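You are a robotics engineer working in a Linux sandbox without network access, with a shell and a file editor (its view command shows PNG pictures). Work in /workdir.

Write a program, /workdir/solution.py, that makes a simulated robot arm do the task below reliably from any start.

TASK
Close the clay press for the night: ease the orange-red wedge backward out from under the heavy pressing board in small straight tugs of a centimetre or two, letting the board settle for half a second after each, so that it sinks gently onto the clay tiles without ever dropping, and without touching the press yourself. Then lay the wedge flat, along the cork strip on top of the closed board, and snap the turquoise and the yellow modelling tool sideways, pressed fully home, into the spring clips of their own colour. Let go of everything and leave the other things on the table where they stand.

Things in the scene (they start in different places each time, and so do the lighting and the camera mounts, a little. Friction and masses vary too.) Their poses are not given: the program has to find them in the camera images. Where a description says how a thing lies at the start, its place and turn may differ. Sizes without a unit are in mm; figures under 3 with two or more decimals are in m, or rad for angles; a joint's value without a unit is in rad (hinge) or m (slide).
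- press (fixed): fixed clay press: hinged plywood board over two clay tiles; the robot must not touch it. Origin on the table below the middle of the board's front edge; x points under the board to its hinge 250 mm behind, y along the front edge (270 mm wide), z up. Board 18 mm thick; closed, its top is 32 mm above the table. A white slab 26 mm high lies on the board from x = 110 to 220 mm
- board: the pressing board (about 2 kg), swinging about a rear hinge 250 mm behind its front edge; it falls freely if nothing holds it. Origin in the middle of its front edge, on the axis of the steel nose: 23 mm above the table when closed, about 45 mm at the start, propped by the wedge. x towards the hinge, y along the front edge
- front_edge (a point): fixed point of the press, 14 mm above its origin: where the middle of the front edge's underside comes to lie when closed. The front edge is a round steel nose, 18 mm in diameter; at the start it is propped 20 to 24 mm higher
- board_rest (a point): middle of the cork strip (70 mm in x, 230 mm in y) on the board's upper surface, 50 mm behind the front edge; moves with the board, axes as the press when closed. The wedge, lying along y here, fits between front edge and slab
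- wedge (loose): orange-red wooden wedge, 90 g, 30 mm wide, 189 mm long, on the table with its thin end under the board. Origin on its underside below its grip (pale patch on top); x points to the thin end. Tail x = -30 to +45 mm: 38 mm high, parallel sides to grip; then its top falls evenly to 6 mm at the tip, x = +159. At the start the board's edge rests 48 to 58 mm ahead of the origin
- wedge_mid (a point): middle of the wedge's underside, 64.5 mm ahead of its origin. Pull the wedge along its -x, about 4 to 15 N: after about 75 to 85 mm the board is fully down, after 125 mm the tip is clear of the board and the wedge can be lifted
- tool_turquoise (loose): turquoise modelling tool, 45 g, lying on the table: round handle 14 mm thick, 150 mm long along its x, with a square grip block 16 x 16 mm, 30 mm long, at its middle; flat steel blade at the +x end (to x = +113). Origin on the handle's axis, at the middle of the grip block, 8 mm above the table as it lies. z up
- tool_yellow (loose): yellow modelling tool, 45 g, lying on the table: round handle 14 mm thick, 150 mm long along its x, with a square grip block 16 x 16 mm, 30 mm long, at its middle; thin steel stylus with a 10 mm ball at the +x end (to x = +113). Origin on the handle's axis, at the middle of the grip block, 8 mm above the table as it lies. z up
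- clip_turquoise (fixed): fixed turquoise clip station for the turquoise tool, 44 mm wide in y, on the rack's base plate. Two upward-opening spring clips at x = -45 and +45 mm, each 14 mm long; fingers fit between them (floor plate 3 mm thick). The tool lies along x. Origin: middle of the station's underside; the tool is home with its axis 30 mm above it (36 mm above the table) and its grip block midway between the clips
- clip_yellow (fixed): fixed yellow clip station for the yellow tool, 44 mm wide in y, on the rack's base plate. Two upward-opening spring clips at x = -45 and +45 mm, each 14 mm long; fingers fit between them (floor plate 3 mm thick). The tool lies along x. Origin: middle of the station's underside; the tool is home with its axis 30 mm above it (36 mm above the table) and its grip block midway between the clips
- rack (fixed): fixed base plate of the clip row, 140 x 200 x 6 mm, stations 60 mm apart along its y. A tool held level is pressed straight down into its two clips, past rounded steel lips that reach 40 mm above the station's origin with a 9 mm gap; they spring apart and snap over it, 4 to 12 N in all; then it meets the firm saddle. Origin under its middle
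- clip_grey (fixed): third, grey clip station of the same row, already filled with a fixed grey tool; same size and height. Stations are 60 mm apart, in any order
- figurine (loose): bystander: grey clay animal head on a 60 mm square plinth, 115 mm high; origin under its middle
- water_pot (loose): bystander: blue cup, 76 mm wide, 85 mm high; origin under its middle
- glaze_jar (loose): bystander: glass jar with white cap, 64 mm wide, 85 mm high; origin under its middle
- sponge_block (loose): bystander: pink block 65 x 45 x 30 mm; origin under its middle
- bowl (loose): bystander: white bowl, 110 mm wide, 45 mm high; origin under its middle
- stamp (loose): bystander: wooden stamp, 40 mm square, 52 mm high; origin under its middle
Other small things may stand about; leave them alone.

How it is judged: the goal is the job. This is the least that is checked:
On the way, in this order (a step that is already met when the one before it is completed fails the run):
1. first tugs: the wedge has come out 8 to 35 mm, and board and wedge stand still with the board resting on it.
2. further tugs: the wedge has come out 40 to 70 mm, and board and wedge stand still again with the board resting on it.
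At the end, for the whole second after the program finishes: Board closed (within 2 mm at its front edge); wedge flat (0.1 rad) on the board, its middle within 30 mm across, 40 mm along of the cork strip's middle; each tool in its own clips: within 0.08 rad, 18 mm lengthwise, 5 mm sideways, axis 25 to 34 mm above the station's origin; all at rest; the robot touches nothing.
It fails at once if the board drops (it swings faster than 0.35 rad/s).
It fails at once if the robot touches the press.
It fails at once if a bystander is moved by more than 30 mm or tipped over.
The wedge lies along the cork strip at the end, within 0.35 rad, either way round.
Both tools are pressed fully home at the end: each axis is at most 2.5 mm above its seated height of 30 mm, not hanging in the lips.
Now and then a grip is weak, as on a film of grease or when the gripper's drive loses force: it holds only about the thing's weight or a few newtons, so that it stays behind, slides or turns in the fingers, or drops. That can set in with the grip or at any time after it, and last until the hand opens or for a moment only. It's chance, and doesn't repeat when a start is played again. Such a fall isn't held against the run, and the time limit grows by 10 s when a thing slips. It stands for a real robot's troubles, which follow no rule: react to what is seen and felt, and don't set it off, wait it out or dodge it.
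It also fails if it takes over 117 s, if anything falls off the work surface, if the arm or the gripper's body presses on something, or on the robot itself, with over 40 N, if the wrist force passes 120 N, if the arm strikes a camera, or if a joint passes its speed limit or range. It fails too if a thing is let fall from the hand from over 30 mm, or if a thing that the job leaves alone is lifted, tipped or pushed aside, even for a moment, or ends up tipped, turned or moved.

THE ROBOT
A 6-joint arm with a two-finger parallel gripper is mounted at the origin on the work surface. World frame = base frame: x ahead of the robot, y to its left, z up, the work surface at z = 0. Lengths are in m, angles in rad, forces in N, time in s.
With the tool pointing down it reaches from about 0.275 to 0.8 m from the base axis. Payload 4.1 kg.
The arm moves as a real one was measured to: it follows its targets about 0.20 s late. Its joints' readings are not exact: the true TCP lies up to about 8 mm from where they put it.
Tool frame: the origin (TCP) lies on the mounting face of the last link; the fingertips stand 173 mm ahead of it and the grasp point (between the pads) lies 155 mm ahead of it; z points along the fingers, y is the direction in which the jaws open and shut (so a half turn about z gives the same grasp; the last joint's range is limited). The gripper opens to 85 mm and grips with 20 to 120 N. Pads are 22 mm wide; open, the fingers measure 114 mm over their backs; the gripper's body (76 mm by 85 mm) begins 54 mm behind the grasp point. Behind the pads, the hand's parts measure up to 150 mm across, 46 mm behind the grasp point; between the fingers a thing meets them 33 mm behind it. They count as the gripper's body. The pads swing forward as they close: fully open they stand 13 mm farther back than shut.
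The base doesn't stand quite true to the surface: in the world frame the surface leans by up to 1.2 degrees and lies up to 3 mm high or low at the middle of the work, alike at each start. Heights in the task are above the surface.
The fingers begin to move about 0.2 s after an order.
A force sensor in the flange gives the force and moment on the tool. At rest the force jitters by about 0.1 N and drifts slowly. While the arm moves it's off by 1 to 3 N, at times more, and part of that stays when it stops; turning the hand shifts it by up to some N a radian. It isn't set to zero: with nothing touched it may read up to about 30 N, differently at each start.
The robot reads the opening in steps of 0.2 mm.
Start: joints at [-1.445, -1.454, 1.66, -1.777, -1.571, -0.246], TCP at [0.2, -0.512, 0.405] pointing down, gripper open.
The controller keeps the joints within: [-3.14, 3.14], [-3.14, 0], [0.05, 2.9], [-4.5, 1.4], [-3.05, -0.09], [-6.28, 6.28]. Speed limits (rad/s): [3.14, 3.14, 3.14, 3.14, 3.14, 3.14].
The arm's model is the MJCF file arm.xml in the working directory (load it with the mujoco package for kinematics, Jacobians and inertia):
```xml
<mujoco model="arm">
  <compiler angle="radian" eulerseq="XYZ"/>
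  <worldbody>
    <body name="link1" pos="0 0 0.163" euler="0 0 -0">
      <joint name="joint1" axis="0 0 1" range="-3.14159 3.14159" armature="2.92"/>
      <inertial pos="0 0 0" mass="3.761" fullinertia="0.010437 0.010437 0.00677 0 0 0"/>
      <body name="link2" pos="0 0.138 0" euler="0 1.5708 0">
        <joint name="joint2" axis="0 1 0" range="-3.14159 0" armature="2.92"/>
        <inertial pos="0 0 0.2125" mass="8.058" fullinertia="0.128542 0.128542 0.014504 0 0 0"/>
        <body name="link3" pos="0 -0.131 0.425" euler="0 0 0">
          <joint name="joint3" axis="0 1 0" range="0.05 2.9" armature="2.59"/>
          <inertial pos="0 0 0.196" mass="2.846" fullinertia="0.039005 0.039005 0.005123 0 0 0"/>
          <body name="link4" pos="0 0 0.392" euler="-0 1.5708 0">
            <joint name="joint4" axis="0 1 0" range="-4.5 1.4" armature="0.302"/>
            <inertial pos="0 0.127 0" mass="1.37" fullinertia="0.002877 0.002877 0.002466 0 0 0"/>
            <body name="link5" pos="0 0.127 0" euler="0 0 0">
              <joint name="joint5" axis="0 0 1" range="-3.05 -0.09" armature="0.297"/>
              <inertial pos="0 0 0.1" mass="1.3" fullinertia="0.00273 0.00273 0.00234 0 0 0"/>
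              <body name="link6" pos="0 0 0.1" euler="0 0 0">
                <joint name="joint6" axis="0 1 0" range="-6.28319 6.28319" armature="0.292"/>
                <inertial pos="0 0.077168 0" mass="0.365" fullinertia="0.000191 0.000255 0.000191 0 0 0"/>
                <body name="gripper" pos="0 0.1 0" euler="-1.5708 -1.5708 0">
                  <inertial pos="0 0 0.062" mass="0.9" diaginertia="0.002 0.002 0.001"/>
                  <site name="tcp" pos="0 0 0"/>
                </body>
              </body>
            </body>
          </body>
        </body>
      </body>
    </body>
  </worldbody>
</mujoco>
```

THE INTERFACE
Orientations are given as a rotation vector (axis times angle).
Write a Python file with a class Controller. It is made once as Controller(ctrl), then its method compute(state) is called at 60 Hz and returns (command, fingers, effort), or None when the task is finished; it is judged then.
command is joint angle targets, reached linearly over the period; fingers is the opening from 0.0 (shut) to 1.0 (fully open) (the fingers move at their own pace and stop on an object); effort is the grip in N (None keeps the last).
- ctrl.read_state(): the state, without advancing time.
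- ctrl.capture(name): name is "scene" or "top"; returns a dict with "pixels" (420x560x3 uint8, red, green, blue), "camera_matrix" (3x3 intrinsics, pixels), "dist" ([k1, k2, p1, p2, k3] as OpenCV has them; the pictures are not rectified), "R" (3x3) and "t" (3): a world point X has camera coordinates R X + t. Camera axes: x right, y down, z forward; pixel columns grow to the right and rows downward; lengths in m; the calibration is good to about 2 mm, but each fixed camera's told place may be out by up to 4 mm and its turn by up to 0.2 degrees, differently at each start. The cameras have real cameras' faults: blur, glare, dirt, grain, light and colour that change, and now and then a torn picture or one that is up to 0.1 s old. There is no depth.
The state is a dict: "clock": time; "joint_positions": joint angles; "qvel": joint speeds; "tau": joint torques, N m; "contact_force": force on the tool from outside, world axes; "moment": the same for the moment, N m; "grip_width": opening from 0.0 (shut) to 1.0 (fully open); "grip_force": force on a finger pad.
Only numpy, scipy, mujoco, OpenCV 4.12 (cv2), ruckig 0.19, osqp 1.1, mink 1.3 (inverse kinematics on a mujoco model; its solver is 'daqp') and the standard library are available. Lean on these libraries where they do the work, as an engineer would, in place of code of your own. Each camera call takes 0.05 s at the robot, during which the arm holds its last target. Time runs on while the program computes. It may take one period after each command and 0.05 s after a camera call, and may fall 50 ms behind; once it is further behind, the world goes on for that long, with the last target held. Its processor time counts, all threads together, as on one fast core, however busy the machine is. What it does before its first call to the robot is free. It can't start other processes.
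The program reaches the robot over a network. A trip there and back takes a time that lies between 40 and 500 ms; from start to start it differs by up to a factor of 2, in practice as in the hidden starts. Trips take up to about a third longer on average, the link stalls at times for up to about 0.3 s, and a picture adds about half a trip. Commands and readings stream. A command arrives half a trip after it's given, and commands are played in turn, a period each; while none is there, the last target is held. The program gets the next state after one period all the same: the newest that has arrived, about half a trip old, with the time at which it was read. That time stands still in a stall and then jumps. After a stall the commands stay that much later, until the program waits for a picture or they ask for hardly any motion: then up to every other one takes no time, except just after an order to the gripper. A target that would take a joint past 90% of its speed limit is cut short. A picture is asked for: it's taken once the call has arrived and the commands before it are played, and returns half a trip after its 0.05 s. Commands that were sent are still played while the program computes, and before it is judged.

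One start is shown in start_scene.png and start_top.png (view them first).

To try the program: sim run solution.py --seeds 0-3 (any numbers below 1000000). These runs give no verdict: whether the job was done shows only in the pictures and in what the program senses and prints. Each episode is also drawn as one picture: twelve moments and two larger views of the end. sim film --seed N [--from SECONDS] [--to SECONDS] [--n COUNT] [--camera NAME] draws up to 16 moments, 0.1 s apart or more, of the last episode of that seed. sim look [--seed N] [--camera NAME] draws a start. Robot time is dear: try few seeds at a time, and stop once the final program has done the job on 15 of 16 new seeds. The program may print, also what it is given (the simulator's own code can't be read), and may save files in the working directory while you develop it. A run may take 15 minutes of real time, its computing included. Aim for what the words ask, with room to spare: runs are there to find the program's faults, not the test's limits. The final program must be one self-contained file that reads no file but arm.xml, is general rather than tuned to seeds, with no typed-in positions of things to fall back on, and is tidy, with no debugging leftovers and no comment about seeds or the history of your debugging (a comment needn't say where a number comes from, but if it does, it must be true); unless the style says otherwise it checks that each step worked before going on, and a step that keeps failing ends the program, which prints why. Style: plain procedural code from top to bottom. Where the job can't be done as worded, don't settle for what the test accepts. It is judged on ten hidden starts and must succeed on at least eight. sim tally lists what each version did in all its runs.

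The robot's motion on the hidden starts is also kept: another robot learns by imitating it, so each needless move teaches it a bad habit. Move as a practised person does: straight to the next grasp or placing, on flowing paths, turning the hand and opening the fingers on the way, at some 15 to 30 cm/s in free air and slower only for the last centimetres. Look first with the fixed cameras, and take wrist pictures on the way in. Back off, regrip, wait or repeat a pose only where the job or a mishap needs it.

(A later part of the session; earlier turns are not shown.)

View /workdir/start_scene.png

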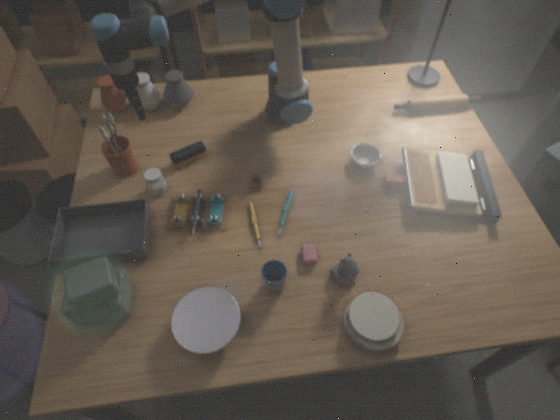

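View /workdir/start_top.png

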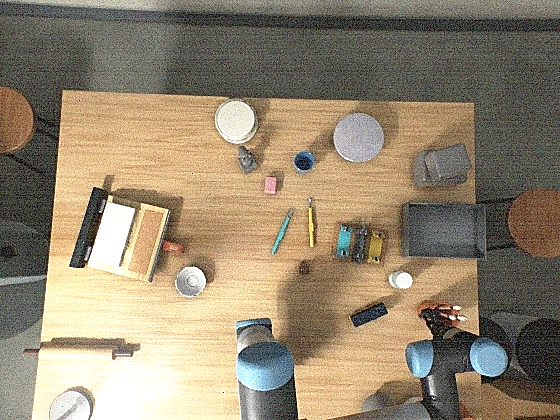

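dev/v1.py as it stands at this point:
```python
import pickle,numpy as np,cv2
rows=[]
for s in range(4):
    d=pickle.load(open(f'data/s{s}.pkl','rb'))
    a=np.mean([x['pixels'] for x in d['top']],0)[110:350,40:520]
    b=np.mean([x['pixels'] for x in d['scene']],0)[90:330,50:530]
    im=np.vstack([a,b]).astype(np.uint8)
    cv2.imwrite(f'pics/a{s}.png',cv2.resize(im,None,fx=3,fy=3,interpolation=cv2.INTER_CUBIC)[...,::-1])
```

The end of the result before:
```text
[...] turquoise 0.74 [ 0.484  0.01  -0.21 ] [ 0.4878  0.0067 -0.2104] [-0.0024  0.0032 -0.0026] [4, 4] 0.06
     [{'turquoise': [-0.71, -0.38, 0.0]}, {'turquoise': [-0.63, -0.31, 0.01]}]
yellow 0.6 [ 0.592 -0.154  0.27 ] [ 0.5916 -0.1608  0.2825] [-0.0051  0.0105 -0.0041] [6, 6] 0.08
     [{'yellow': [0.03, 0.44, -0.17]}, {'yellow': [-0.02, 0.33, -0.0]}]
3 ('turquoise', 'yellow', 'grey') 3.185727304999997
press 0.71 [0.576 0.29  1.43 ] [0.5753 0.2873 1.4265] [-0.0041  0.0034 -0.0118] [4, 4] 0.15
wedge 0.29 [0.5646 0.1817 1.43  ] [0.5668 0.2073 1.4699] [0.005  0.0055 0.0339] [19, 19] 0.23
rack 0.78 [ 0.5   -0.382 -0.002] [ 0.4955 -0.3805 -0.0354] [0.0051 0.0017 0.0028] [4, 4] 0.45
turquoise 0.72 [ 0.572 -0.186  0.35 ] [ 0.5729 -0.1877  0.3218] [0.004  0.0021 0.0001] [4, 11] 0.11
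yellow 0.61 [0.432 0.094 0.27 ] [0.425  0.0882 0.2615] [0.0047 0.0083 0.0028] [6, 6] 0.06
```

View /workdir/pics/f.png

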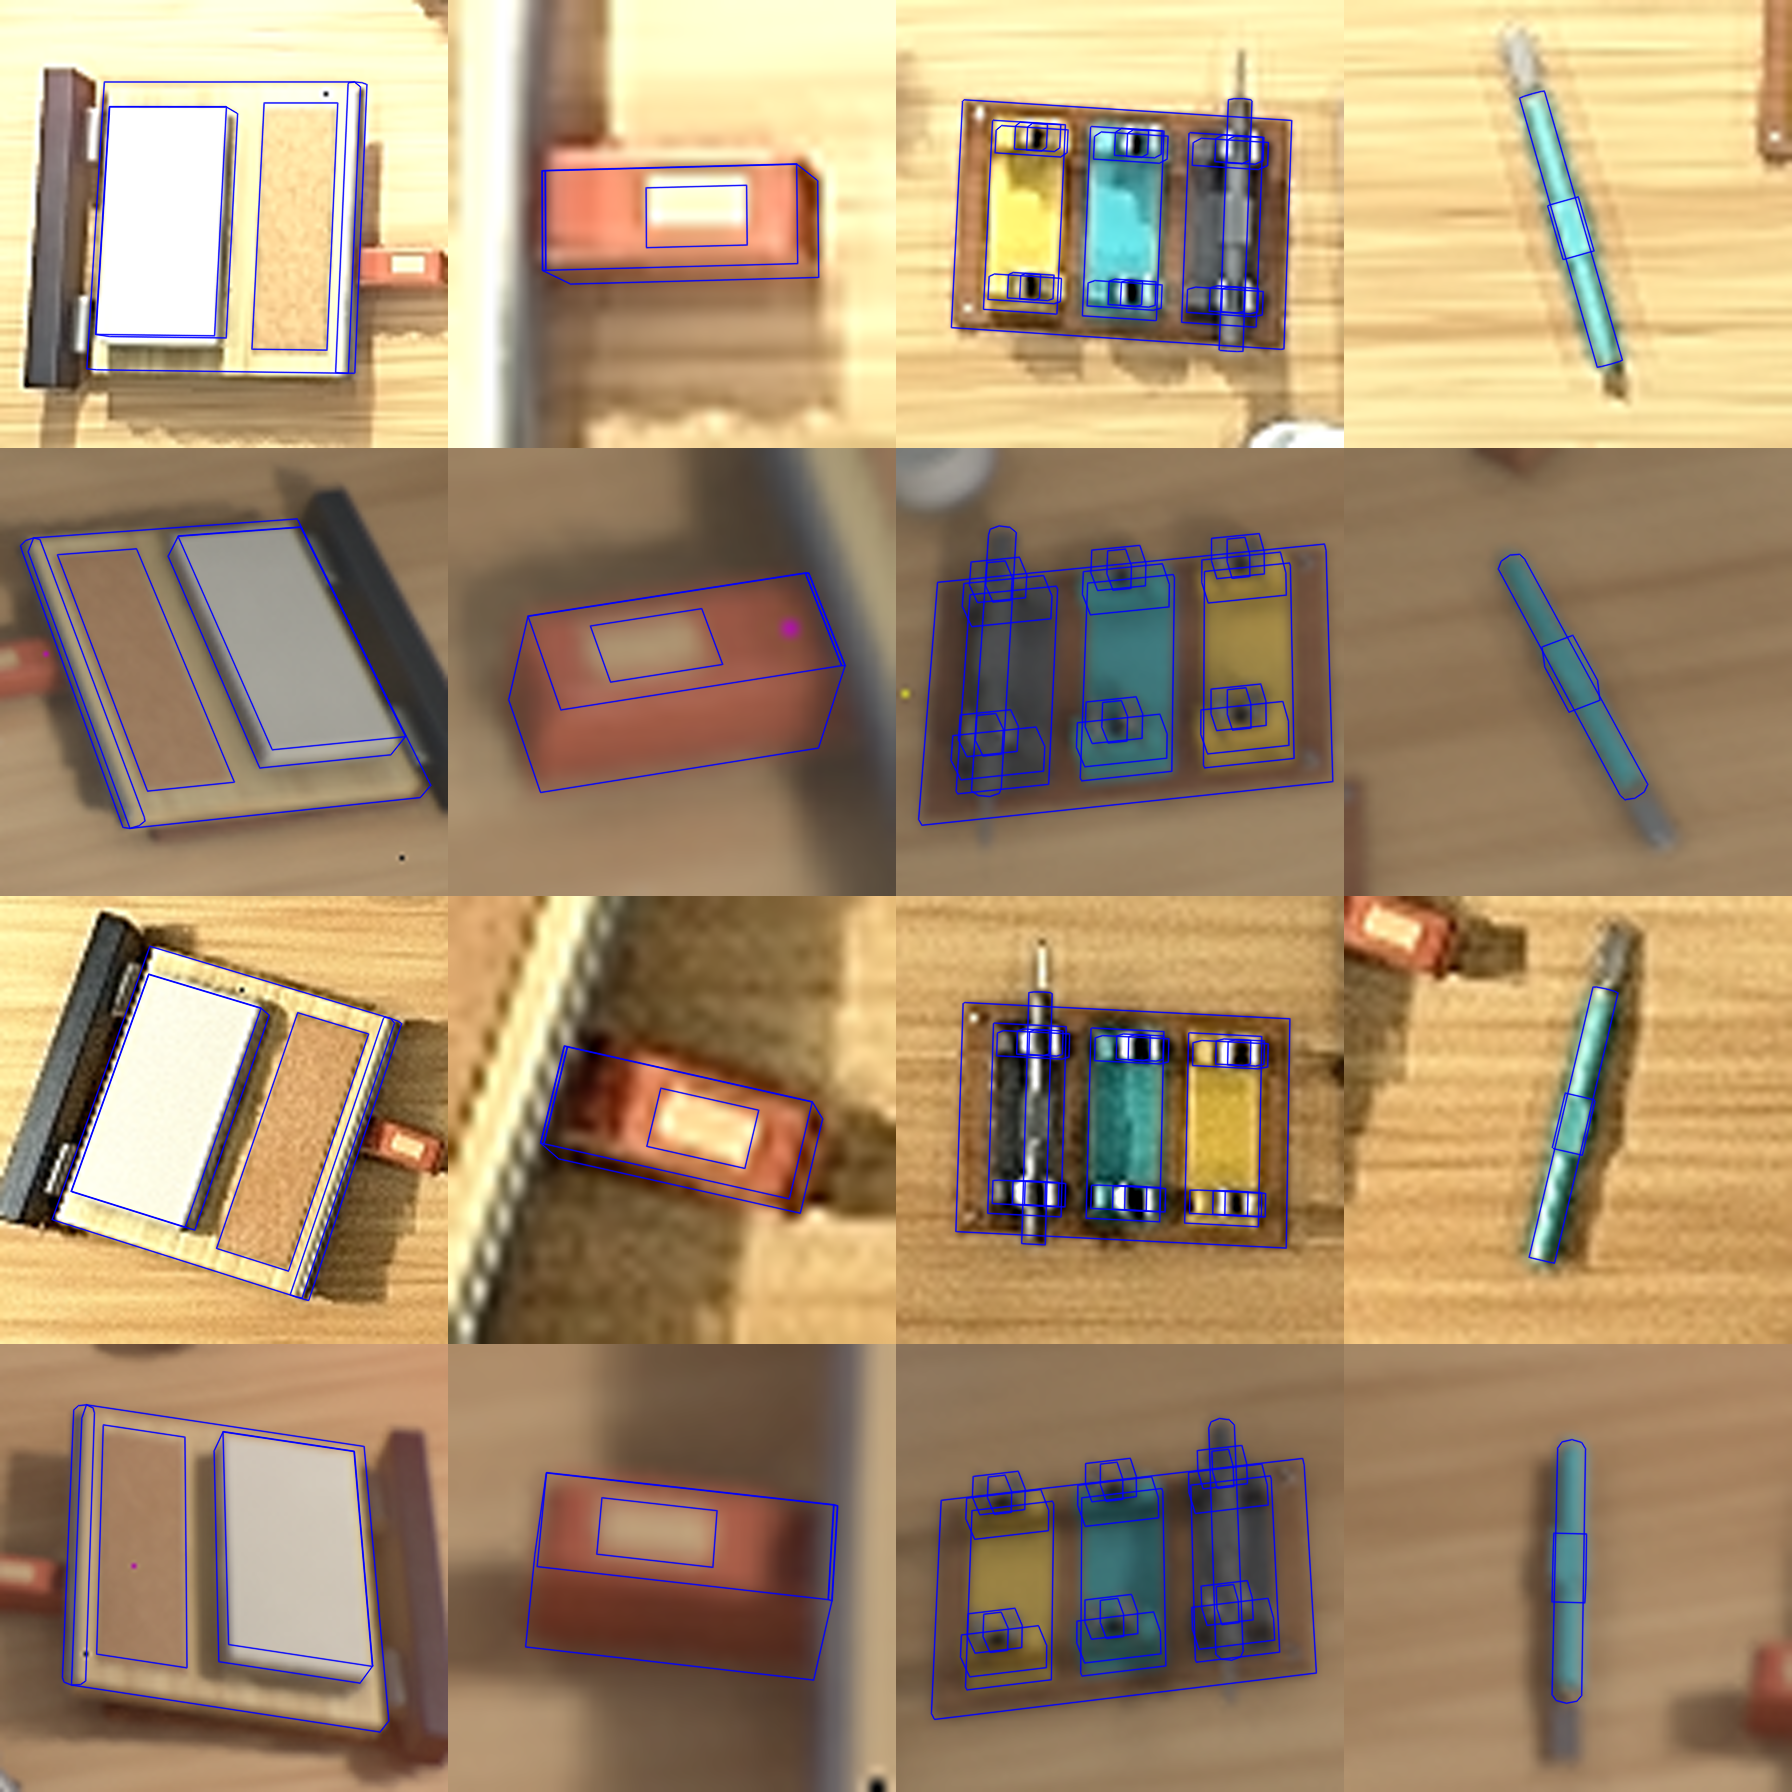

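```bash
cd /workdir; cat > dev/p1_head.py <<'E'
"""Close the clay press, lay the wedge on it and clip the two modelling tools home.

Everything is planned in the table frame (the base frame, levelled so that the table is z = 0).
A pose is [x, y, z, yaw, pitch, roll]. The hand's pose is that of the point between the shut
fingertips, with z up the fingers and y along the jaws. Steps that take time are generators,
which yield one command per control period.
"""
from itertools import permutations, product
from types import SimpleNamespace

import cv2
import mink
import mujoco
import numpy as np
import ruckig
from scipy import fft
from scipy.spatial.transform import Rotation

cv2.setNumThreads(1)

MM = 1e-3
DT = 1 / 60
X, Y, Z, YAW, PITCH, ROLL = range(6)
CAMERAS = ("top", "scene")
COLOURS = ("turquoise", "yellow")

# The table in the base frame, measured once by touching it with the fingertips.
TABLE_R = Rotation.from_rotvec([-0.0062, 0.0138, 0]).as_matrix()
TABLE_T = np.array([0, 0, 9.1 * MM])

FINGER_LENGTH = 173 * MM
STROKE = 85 * MM
FAST = 0.28                    # m/s in free air
TRAVEL_Z = 125 * MM            # above the tallest bystander
TRIES = 4

BOARD_TOP = 32 * MM
WEDGE_MID = 64.5 * MM
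WEDGE_GRIP = (3 * MM, 0, 16 * MM)   # fingertips in the wedge's frame
WEDGE_OPENING = 60 * MM
WEDGE_EFFORT = 50
TUG = 16 * MM
BOARD_DOWN = 90 * MM           # pull after which the board lies on the tiles
TIP_CLEAR = 135 * MM           # pull after which the wedge may be lifted

TOOL_GRIP = 5.5 * MM           # fingertips below the tool's axis
TOOL_OPENING = 44 * MM
TOOL_EFFORT = 40
SEAT_Z = 36 * MM               # axis of a tool that is home
LIPS_Z = 53 * MM               # axis of a tool that lies on the very top of the lips
FIRM = 16                      # N, more than the lips can resist

robot = SimpleNamespace()      # link, kinematics, newest state and last orders
world = SimpleNamespace()      # what the cameras have found


class Failure(Exception):
    """A step cannot be done; the message says why."""


# ---------------------------------------------------------------- geometry

def pose(x=0.0, y=0.0, z=0.0, yaw=0.0, pitch=0.0, roll=0.0):
    return np.array([x, y, z, yaw, pitch, roll], float)


def rotation(p):
    return Rotation.from_euler("ZYX", p[3:]).as_matrix()


def place(p, points):
    """Points given in the frame of pose p, in the table frame."""
    return np.asarray(points, float) @ rotation(p).T + p[:3]


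def local(p, points):
    """Points given in the table frame, in the frame of pose p."""
    return (np.asarray(points, float) - p[:3]) @ rotation(p)


def shifted(p, x=0.0, y=0.0, z=0.0):
    """Pose p moved along its own axes."""
    return np.r_[place(p, (x, y, z)), p[3:]]


def at_height(p, z):
    """The level pose at height z above the place of p."""
    return pose(p[X], p[Y], z, p[YAW])


def wrap(angle, period=2 * np.pi):
    return (angle + period / 2) % period - period / 2


def box(*spans):
    """Corners of a box. Each span is (low, high) or a half size, in mm."""
    return np.array(list(product(*[(-s, s) if np.isscalar(s) else s for s in spans]))) * MM


def rod(start, end, radius):
    """Corners of a round bar along x, sizes in mm."""
    turns = np.arange(8) * np.pi / 4
    return np.array([(x, radius * np.cos(a), radius * np.sin(a)) for x in (start, end) for a in turns]) * MM


# ---------------------------------------------------------------- models
# A model is a list of (paint, corners of a convex solid); later solids cover earlier ones.

# Rough colours relative to the table, in the channels of look(). They only guide the search.
TINTS = {
    "table": (0, 0, 0), "turquoise": (-0.75, -0.3, -0.05), "yellow": (-0.04, 0.4, -0.03),
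    "grey": (-0.17, -0.3, -0.2), "brown": (0.14, 0.03, -0.15), "orange": (0.38, 0, -0.05),
    "pale": (-0.05, -0.05, 0.08), "cork": (0.1, 0, -0.03), "white": (-0.17, -0.27, 0.1),
    "plywood": (-0.06, 0, 0.04), "steel": (-0.18, -0.28, -0.08),
}
BOARD = [("steel", rod(-135, 135, 9)[:, [1, 0, 2]]), ("plywood", box((0, 240), 135, 9)),
         ("cork", box((15, 85), 115, (9, 10))), ("white", box((110, 220), 107, (9, 35)))]
WEDGE = [("orange", np.vstack([box((-30, 45), 15, (0, 38)), box((159, 159), 15, (0, 6))])),
         ("pale", box(15, 9, (38, 38)))]
WEDGE_CHANNELS = (1, 0.4, 0.15)    # mostly redness, which the shadows around it leave alone
TOOL_CHANNELS = (1, 1, 0.3)


def tool_model(colour):
    return [(colour, rod(-75, 75, 7)), (colour, box(15, 8, 8))]


def rack_plates(order):
    return [("brown", box(70, 100, (0, 6)))] + [
        (colour, box(58, (y - 22, y + 22), (6, 9))) for colour, y in zip(order, (-60, 0, 60))]


def rack_model(order):
    model = rack_plates(order)
    for colour, y in zip(order, (-60, 0, 60)):
        for x in ((-52, -38), (38, 52)):
            model += [(colour, box(x, (y - 20, y + 20), (9, 28))),
                      ("lips", box(x, (y - 12, y + 12), (30, 46))),
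                      ("saddle", box(x, (y - 4.5, y + 4.5), (29, 44)))]
        if colour == "grey":
            model.append(("grey tool", rod(-75, 75, 7) + (0, y * MM, SEAT_Z)))
    return model


def hand_solids(width):
    """Generous outline of the fingers, the gripper's body and the wrist."""
    w = width / MM / 2
    fingers = [np.vstack([box(15, (w - 3, w + 14), (-3, 40)), box(24, (0, w + 40), (64, 110))]) * (1, side, 1)
               for side in (-1, 1)]
    return fingers + [box(40, 46, (72, 175)), box(55, 55, (175, 340))]


E
cat > dev/p2_vis.py <<'E'
# ---------------------------------------------------------------- seeing

def look(name):
    """Take a picture. Its channels are log(red/green), log(green/blue) and a faint log(brightness)."""
    shot = robot.ctrl.capture(name)
    pixels = shot["pixels"].astype(np.float32)
    median = cv2.medianBlur(pixels, 3)
    stuck = np.ptp(pixels - median, axis=2) > 90
    pixels[stuck] = median[stuck]
    logs = np.log(cv2.GaussianBlur(pixels, (0, 0), 0.7) + 10)
    R = np.array(shot["R"])
    return SimpleNamespace(
        name=name, image=cv2.transform(logs, np.array([[1, -1, 0], [0, 1, -1], [0.1, 0.1, 0.1]])),
        K=np.array(shot["camera_matrix"]), dist=np.array(shot["dist"], float),
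        R=R @ TABLE_R, t=R @ TABLE_T + shot["t"])


def project(view, points):
    """Pixels of table-frame points, allowing for what is known of the camera's misplacement."""
    seen = (points + world.camera_shift[view.name]) @ view.R.T + view.t
    uv = seen[..., :2] / seen[..., 2:]
    r2 = (uv * uv).sum(-1, keepdims=True)
    k1, k2, _, _, k3 = view.dist
    return uv * (1 + r2 * (k1 + r2 * (k2 + r2 * k3))) * np.diag(view.K)[:2] + view.K[:2, 2]


def search(views, patterns, z, yaws, cell, centre=(0.5, 0.0), reach=(0.32, 0.58)):
    """Correlate flat patterns with plan views at height z. Returns the best (score, pose, index)."""
    shape = [fft.next_fast_len(int(2 * r / cell), True) for r in reach]
    axes = [c + (np.arange(n) - n // 2) * cell for c, n in zip(centre, shape)]
    grid = np.stack(np.meshgrid(*axes, [z], indexing="ij"), -1)[:, :, 0]
    spectra = []
    for view in views:
        plan = cv2.remap(view.image, project(view, grid).astype(np.float32), None, cv2.INTER_LINEAR,
                         borderMode=cv2.BORDER_REPLICATE).transpose(2, 0, 1).copy()
        spectra.append((fft.rfft2(plan), fft.rfft2((plan ** 2).sum(0))))
    best = (-1, None, None)
    for (index, pattern), yaw in product(enumerate(patterns), yaws):
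        # The kernel is drawn half a turn round, so that convolving with it correlates.
        kernel, R = np.zeros((*shape, 4), np.float32), rotation(pose(yaw=yaw + np.pi))
        for paint, corners in pattern:
            cells = ((corners @ R.T)[:, :2] / cell + np.array(shape) // 2)[:, ::-1]
            cv2.fillConvexPoly(kernel, cv2.convexHull(np.int32(cells * 16)), (*TINTS[paint], 1), shift=4)
        kernel = fft.ifftshift(kernel.transpose(2, 0, 1).copy(), (1, 2))
        area = float(kernel[3].sum())
        kernel[:3] -= kernel[3] * (kernel[:3].sum((1, 2), keepdims=True) / area)
        energy = float((kernel[:3] ** 2).sum())
        kernel = fft.rfft2(kernel)
        score = 0
        for plan, squares in spectra:
            spread = fft.irfft2(squares * kernel[3], shape) - (fft.irfft2(plan * kernel[3], shape) ** 2).sum(0) / area
            match = fft.irfft2((plan * kernel[:3]).sum(0), shape) / np.sqrt(energy * (spread + 0.1 * energy))
            score += (0.7 * cv2.dilate(match, None) + 0.3 * match) / len(views)   # views may be a cell apart
        peak = np.unravel_index(score.argmax(), shape)
        if score[peak] > best[0]:
            best = (float(score[peak]), pose(*grid[peak], yaw), index)
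    return best


def outline(view, corners):
    return cv2.convexHull(np.int32(project(view, corners).round()))


def coverage(view, corners, pixels):
    """How much of each pixel a convex solid covers, with softly blurred edges."""
    uv = project(view, corners)
    hull = uv[cv2.convexHull(uv.astype(np.float32), returnPoints=False)[:, 0]]
    edges = np.diff(hull, axis=0, append=hull[:1])
    normals = edges[:, ::-1] * (-1, 1) / (np.hypot(*edges.T)[:, None] + 1e-9)
    depth = (normals @ pixels - (normals * hull).sum(1)[:, None]).min(0)
    return 0.5 + 0.5 * np.tanh(depth / 1.2)


def fit(views, model, start, free, channels=(1, 1, 1), hidden=(), margin=4):
    """Refine a pose along its own `free` axes until the drawn model matches the pictures.

    The paints' colours and the background's are solved for in each picture, so the light does not
    matter. Pixels behind the `hidden` solids are ignored. Returns the pose and each paint's
    colour relative to the background.
    """
    paints = list(dict.fromkeys(paint for paint, _ in model))
    units = np.diag([MM, MM, MM, 0.01, 0.01, 0.02])[list(free)]

    def stepped(p, step):
        return np.r_[place(at_height(p, p[Z]), step[:3]), p[3:] + step[3:]]

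    def cut_out(view, p):
        mask = np.zeros(view.image.shape[:2], np.uint8)
        cv2.fillConvexPoly(mask, outline(view, place(p, np.vstack([c for _, c in model]))), 1)
        mask = cv2.dilate(mask, None, iterations=margin)
        for solid in hidden:
            cv2.fillConvexPoly(mask, outline(view, solid), 0)
        rows, columns = np.nonzero(mask)
        return view, np.array([columns, rows], float), view.image[rows, columns], np.ones(len(rows))

    def compare(p):
        errors, colours, R = [], [], rotation(p)
        for view, pixels, seen, weight in patches:
            layers = np.zeros((len(paints) + 1, len(seen)))
            layers[-1] = 1
            for paint, corners in model:
                cover = coverage(view, corners @ R.T + p[:3], pixels)
                layers *= 1 - cover
                layers[paints.index(paint)] += cover
            layers[-1] = 1
            weighted = layers * weight
            colour = np.linalg.solve(weighted @ layers.T + 0.05 * np.eye(len(layers)), weighted @ seen)
            errors.append((layers.T @ colour - seen) * channels)
            colours.append(colour)
        return errors, np.mean(colours, 0)

    p = start.copy()
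    for turn in range(16):
        if turn in (0, 3):
            patches = [patch for patch in (cut_out(view, p) for view in views) if len(patch[2]) > 30]
            if not patches:
                return p, dict.fromkeys(paints, np.zeros(3))
        trust = []
        for (*_, weight), error in zip(patches, compare(p)[0]):
            squares = (error ** 2).sum(1)
            noise = np.median(squares) + 3e-4
            weight[:] = 1 / (1 + squares / (12 * noise))
            trust.append(np.sqrt(weight / noise))
        trust = np.concatenate(trust)[:, None]
        errors, colours = compare(p)
        residual = (np.vstack(errors) * trust).ravel()
        slopes = np.array([(np.vstack(compare(stepped(p, 0.1 * unit))[0]) * trust).ravel() - residual
                           for unit in units]) / 0.1
        step = -1.4 * np.linalg.lstsq(slopes.T, residual, rcond=1e-2)[0]
        size = np.abs(step).max()
        p = stepped(p, step / max(1, size / 4) @ units)
        if turn >= 3 and size < 0.08:
            break
    return p, dict(zip(paints, colours))


def shows(colours, paint):
    """Whether a fitted paint stands out from its background in about its proper colour."""
    tint = np.array(TINTS[paint][:2])
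    return colours[paint][:2] @ tint > 0.3 * tint @ tint


def find_tool(views, colour, z=8 * MM, **region):
    pattern = [("table", box(90, 19, 0)), (colour, box(73, 5, 0))]
    return search(views, [pattern], z, np.arange(-1.57, 1.57, 0.12), 5 * MM, **region)[:2]


def survey():
    """Find everything in one pair of pictures. Returns what could not be found, or None."""
    world.camera_shift = {name: np.zeros(3) for name in CAMERAS}
    views = [look(name) for name in CAMERAS]

    orders = list(permutations((*COLOURS, "grey")))
    patterns = [[("table", box(80, 110, 0))] + rack_plates(order) for order in orders]
    score, rack, index = search(views, patterns, 12 * MM, np.arange(-1.57, 1.57, 0.225), 9 * MM)
    if score < 0.45:
        return "the rack"
    racks = [fit([view], rack_model(orders[index]), at_height(rack, 0), (X, Y, YAW))[0] for view in views]
    if np.abs(racks[0] - racks[1]).max() > 0.03:
        return "the rack"
    world.rack = np.mean(racks, 0)
    world.seats = {c: shifted(world.rack, 0, (orders[index].index(c) - 1) * 60 * MM, SEAT_Z) for c in COLOURS}
    world.camera_shift = {view.name: (seen - world.rack)[:3] for view, seen in zip(views, racks)}

    score, board, _ = search(views, [BOARD], 55 * MM, np.arange(0, 6.28, 0.13), 9 * MM, reach=(0.36, 0.72))
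    if score < 0.4:
        return "the press"
    world.board, _ = fit(views, BOARD, pose(*board[:2], 45 * MM, board[YAW], 22 / 250), (X, Y, YAW))

    # The wedge's tail is the reddest stretch along the front of the press.
    tails = [shifted(at_height(world.board, 0), -53 * MM, y * MM) for y in range(-120, 121, 4)]
    spots = np.array([place(tail, np.vstack([box(20, 10, (30, 38)), box(8, 12, (30, 38))])) for tail in tails])
    redness = sum(cv2.remap(view.image, project(view, spots).astype(np.float32), None, cv2.INTER_LINEAR)[..., 0]
                  for view in views).mean(1)
    world.wedge, colours = fit(views, WEDGE, tails[redness.argmax()], (X, Y, YAW), WEDGE_CHANNELS, [board_solid()])
    if not shows(colours, "orange"):
        return "the wedge"

    world.tools = {}
    for colour in COLOURS:
        score, tool = find_tool(views, colour)
        world.tools[colour], colours = fit(views, tool_model(colour), tool, (X, Y, YAW), TOOL_CHANNELS)
        if score < 0.35 or not shows(colours, colour):
            return f"the {colour} tool"
    return None


def board_solid():
    """The room that the board takes between propped and closed."""
    return place(at_height(world.board, 0), box((-15, 250), 140, (18, 52)))


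E
cat > dev/p3_move.py <<'E'
# ---------------------------------------------------------------- moving and feeling

def hand():
    """The hand's pose by the newest joint readings."""
    robot.data.qpos[:] = robot.state["joint_positions"]
    mujoco.mj_kinematics(robot.model, robot.data)
    tcp = robot.data.site("tcp")
    R = TABLE_R.T @ tcp.xmat.reshape(3, 3) * (1, -1, -1)
    return np.r_[(tcp.xpos - TABLE_T) @ TABLE_R - R[:, 2] * FINGER_LENGTH, Rotation.from_matrix(R).as_euler("ZYX")]


def command(target):
    """The command that sends the hand to a pose close to the last one."""
    R = rotation(target)
    tcp = TABLE_R @ (target[:3] + R[:, 2] * FINGER_LENGTH) + TABLE_T
    robot.task.set_target(mink.SE3.from_rotation_and_translation(mink.SO3.from_matrix(TABLE_R @ R * (1, -1, -1)), tcp))
    for _ in range(2):
        robot.joints.integrate_inplace(mink.solve_ik(robot.joints, [robot.task], DT, "daqp", damping=1e-8), DT)
    robot.target = target
    return robot.joints.q, robot.opening / STROKE, robot.effort


def width():
    return robot.state["grip_width"] * STROKE


def profile(length, speed):
    """Share of a straight, jerk-limited move that is done after each period."""
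    plan, path = ruckig.InputParameter(1), ruckig.Trajectory(1)
    plan.target_position = [length]
    plan.max_velocity, plan.max_acceleration, plan.max_jerk = [speed], [0.8], [3.0]
    ruckig.Ruckig(1).calculate(plan, path)
    times = np.arange(1, path.duration / DT + 1) * DT
    return np.array([path.at_time(min(t, path.duration))[0][0] for t in times]) / length


def move(*legs, stop=None):
    """Follow legs of (goal, speed, blend): each leg begins when the one before has `blend` left to go.

    If stop() comes true on the way, brake along the path and return False.
    """
    start = corner = robot.target
    begin, pieces = 0, []
    for goal, speed, blend in legs:
        span = goal - corner
        length = max(np.linalg.norm(span[:3]), 0.18 * np.linalg.norm(span[3:]), 1e-5)
        shares = profile(length, speed)
        pieces.append((begin + np.arange(len(shares) + 1), np.r_[0, shares], span))
        begin += 1 + np.argmax((1 - shares) * length <= blend + 1e-9)
        corner = goal
    tick, pace, stopped = 0.0, 1.0, False
    while tick < max(ticks[-1] for ticks, _, _ in pieces) and pace > 0:
        stopped = stopped or (stop is not None and stop())
        pace -= stopped * DT / 0.2
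        tick += max(pace, 0)
        yield command(start + sum(np.interp(tick, ticks, shares) * span for ticks, shares, span in pieces))
    return not stopped


def hold(seconds, until=None):
    """Keep still for a time, or less if until() comes true; returns whether it did."""
    for _ in range(round(seconds / DT)):
        if until is not None and until():
            return True
        yield command(robot.target)
    return False


def arrived():
    return np.linalg.norm(hand()[:3] - robot.target[:3]) < 0.3 * MM and np.abs(robot.state["qvel"]).max() < 0.01


def nearest_grasp(goal):
    """Of a grasp and its half turn, the one that turns the hand least."""
    turn = wrap(goal[YAW] - robot.target[YAW], np.pi)
    return pose(*goal[:3], robot.target[YAW] + turn)


def arch(goal, height=TRAVEL_Z):
    """Legs of one flowing path: up, across and straight down onto the goal."""
    here = robot.target
    rise = max(height - here[Z], 0)
    return [(at_height(here, here[Z] + rise), FAST, 0.6 * rise),
            (at_height(goal, height), FAST, 0.35 * (height - goal[Z])),
            (goal, 0.2, 0)]


def grip(size, effort):
    """Shut the fingers; returns whether they stopped on a thing of this size."""
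    robot.opening, robot.effort = 0.0, effort
    yield from hold(2.0, lambda: width() < size / 2
                    or (width() < size + 3 * MM and robot.state["grip_force"] > effort / 2))
    return abs(width() - size) < 5 * MM


def release(opening):
    robot.opening = opening
    if not (yield from hold(2.5, lambda: width() > opening - 8 * MM)):
        raise Failure("the fingers do not open")


E
cat > dev/p4_trial.py <<'E'
def job():
    print(survey(),vars(world))
    mark('surveyed')
    robot.opening=WEDGE_OPENING
    w=world.wedge.copy(); w[YAW]=world.board[YAW]
    g=nearest_grasp(shifted(w,*WEDGE_GRIP))
    yield from move(*arch(g)); mark('at wedge')
    print((yield from grip(.03,WEDGE_EFFORT)),width()); mark('gripped'); look('scene'); look('top')
    back=shifted(w,-1)-w
    for i in range(6):
        yield from move((g+back*TUG*(i+1)+pose(z=.0007),.05,0)); yield from hold(.45); look('scene'); mark('tug')
    out=g+back*TIP_CLEAR+pose(z=.001)
    yield from move((out,.12,.003),(at_height(out,g[Z]+.05),.2,0)); yield from hold(.4); look('scene'); look('top'); mark('lifted')
    rest=shifted(at_height(world.board,BOARD_TOP),.05); rest[YAW]-=np.pi/2; rest=shifted(rest,-WEDGE_MID)
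    h=shifted(rest,*WEDGE_GRIP); h[YAW]=g[YAW]-np.pi/2
    yield from move((at_height(h,robot.target[Z]),FAST,0)); yield from hold(.4); look('scene'); look('top'); mark('over')
    yield from hold(.2); f0=robot.state['contact_force'][2]
    yield from move((h+pose(z=.003),.1,0))
    while robot.state['contact_force'][2]-f0<2 and robot.target[Z]>h[Z]-.002: yield command(robot.target-pose(z=.002*DT))
    mark('down'); print(hand()-h)
    yield from release(.055); look('scene'); look('top')
    for c in COLOURS[::-1]:
        g=nearest_grasp(at_height(world.tools[c],.008-TOOL_GRIP)); robot.opening=TOOL_OPENING
        yield from move(*arch(g)); mark('at tool')
        print((yield from grip(.016,TOOL_EFFORT)),width()); look('scene'); look('top'); mark('gripped')
        yield from move(*arch(nearest_grasp(at_height(world.seats[c],.058-TOOL_GRIP)))); yield from hold(.4); look('scene'); look('top'); mark('hover')
        break
E
cat > dev/p5_tail.py <<'E'


class Controller:
    def __init__(self, ctrl):
        robot.ctrl = ctrl
        robot.model = mujoco.MjModel.from_xml_path("arm.xml")
        robot.data = mujoco.MjData(robot.model)
        robot.joints = mink.Configuration(robot.model)
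        robot.task = mink.FrameTask("tcp", "site", position_cost=1.0, orientation_cost=0.3)
        robot.opening, robot.effort = STROKE, TOOL_EFFORT
        self.steps = None

    def compute(self, state):
        robot.state = state
        if self.steps is None:
            robot.joints.update(state["joint_positions"])
            robot.target = hand()
            self.steps = job()
        return next(self.steps, None)
E
cat > dev/p6_dbg.py <<'E'

import pickle,sys
np.set_printoptions(precision=4,suppress=True,linewidth=200)
LOG=[];PICS=[];MARKS=[]
def mark(*a):
    MARKS.append((len(LOG),a)); print('%.2f'%robot.state['clock'],*a)
class Spy:
    def __init__(s,c): s.c=c
    def read_state(s): return s.c.read_state()
    def capture(s,n):
        r=s.c.capture(n); PICS.append((n,r,robot.target.copy(),robot.state['clock'],width())); return r
Base=Controller
class Controller(Base):
    def __init__(s,c): Base.__init__(s,Spy(c))
    def compute(s,st):
        r=Base.compute(s,st)
        LOG.append(np.r_[st['clock'],robot.target[:4],hand()[:4],st['contact_force'],st['moment'],width(),st['grip_force']])
        if r is None:
            f='data/r_%d.pkl'%int(abs(PICS[0][1]['t'][0])*1e7%1e6); print('log',f)
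            pickle.dump((np.array(LOG),PICS,MARKS,vars(world)),open(f,'wb'))
        return r
E
cat dev/p1_head.py dev/p2_vis.py dev/p3_move.py dev/p4_trial.py dev/p5_tail.py dev/p6_dbg.py > dev/trial.py
cat > dev/t2.py <<'E'
from trial import *
import trial,time
os=trial.search
def ss(*a,**k):
    t=time.process_time(); r=os(*a,**k); print('  search %.2f %.2fs'%(r[0],time.process_time()-t),end=''); return r
trial.search=ss
for s in range(4):
    d=pickle.load(open(f'data/s{s}.pkl','rb'))
    for i in range(3):
        robot.ctrl=SimpleNamespace(capture=lambda n:d[n][i]); t=time.process_time()
        print(survey(),round(time.process_time()-t,2))
        print(s,world.rack[[0,1,3]],world.board[[0,1,3]],local(at_height(world.board,0),world.wedge[:3])[:2],round(world.wedge[3]-world.board[3],3),[x[[0,1,3]] for x in world.tools.values()])
E
OMP_NUM_THREADS=1 python dev/t2.py
```

```text
  search 0.75 0.17s  search 0.62 0.14s  search 0.66 0.22s  search 0.54 0.13sNone 1.67
0 [ 0.5578 -0.2316  0.1744] [0.4856 0.3021 1.2597] [-0.0463  0.0087] 0.076 [array([ 0.5507, -0.0275,  0.1162]), array([0.4313, 0.0077, 0.2679])]
  search 0.76 0.16s  search 0.62 0.14s  search 0.66 0.17s  search 0.54 0.14sNone 1.46
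0 [ 0.5576 -0.2316  0.1759] [0.4864 0.3014 1.2613] [-0.0454  0.01  ] 0.079 [array([ 0.5509, -0.0274,  0.1139]), array([0.4313, 0.0083, 0.2743])]
  search 0.75 0.18s  search 0.61 0.12s  search 0.65 0.13s  search 0.53 0.12sNone 1.57
0 [ 0.5575 -0.2316  0.1756] [0.4865 0.3013 1.2613] [-0.046   0.0096] 0.087 [array([ 0.5509, -0.0274,  0.1125]), array([0.4305, 0.0077, 0.277 ])]
  search 0.78 0.16s  search 0.61 0.11s  search 0.78 0.14s  search 0.64 0.13sNone 1.38
1 [ 0.544  -0.3731 -0.0848] [0.6163 0.2428 1.5283] [-0.0547  0.0319] 0.033 [array([ 0.4469, -0.1645,  0.251 ]), array([0.429 , 0.0825, 0.1034])]
  search 0.78 0.16s  search 0.61 0.13s  search 0.78 0.15s  search 0.64 0.15sNone 1.44
1 [ 0.544  -0.3731 -0.0846] [0.6167 0.2428 1.5276] [-0.0547  0.0323] 0.032 [array([ 0.447 , -0.1645,  0.2509]), array([0.4292, 0.0825, 0.103 ])]
  search 0.78 0.20s  search 0.61 0.10s  search 0.78 0.16s  search 0.64 0.16sNone 1.59
1 [ 0.544  -0.3731 -0.0846] [0.6163 0.2428 1.5284] [-0.0548  0.032 ] 0.029 [array([ 0.4469, -0.1645,  0.2509]), array([0.4291, 0.0825, 0.1038])]
  search 0.78 0.21s  search 0.67 0.10s  search 0.70 0.13s  search 0.59 0.17sNone 1.44
2 [ 0.4709 -0.3751 -0.0344] [0.5696 0.1627 1.2737] [-0.0498 -0.0342] 0.021 [array([ 0.4873,  0.0079, -0.2122]), array([ 0.5864, -0.1523,  0.2796])]
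  search 0.78 0.14s  search 0.66 0.11s  search 0.70 0.13s  search 0.59 0.13sNone 1.12
2 [ 0.471  -0.3751 -0.0345] [0.5693 0.1628 1.2732] [-0.0497 -0.0346] 0.026 [array([ 0.4871,  0.008 , -0.2131]), array([ 0.5866, -0.1523,  0.2781])]
  search 0.78 0.15s  search 0.67 0.12s  search 0.70 0.14s  search 0.59 0.14sNone 1.18
2 [ 0.4708 -0.3751 -0.0337] [0.5701 0.1628 1.2735] [-0.0499 -0.0338] 0.021 [array([ 0.4871,  0.008 , -0.2126]), array([ 0.5861, -0.1524,  0.2792])]
  search 0.78 0.15s  search 0.69 0.11s  search 0.70 0.20s  search 0.57 0.26sNone 1.59
3 [ 0.4981 -0.3796 -0.0351] [0.5707 0.2896 1.4248] [-0.0526 -0.0083] 0.079 [array([ 0.5751, -0.1864,  0.3217]), array([0.4256, 0.0951, 0.2683])]
  search 0.78 0.21s  search 0.69 0.12s  search 0.70 0.14s  search 0.57 0.13sNone 1.44
3 [ 0.4982 -0.3796 -0.0358] [0.5703 0.2896 1.4253] [-0.0525 -0.0087] 0.079 [array([ 0.5752, -0.1864,  0.3217]), array([0.4257, 0.0952, 0.2687])]
  search 0.78 0.15s  search 0.68 0.11s  search 0.70 0.13s  search 0.57 0.14sNone 1.26
3 [ 0.4982 -0.3796 -0.0357] [0.5709 0.2895 1.4254] [-0.0526 -0.008 ] 0.077 [array([ 0.5753, -0.1864,  0.3221]), array([0.4256, 0.0951, 0.2695])]
```

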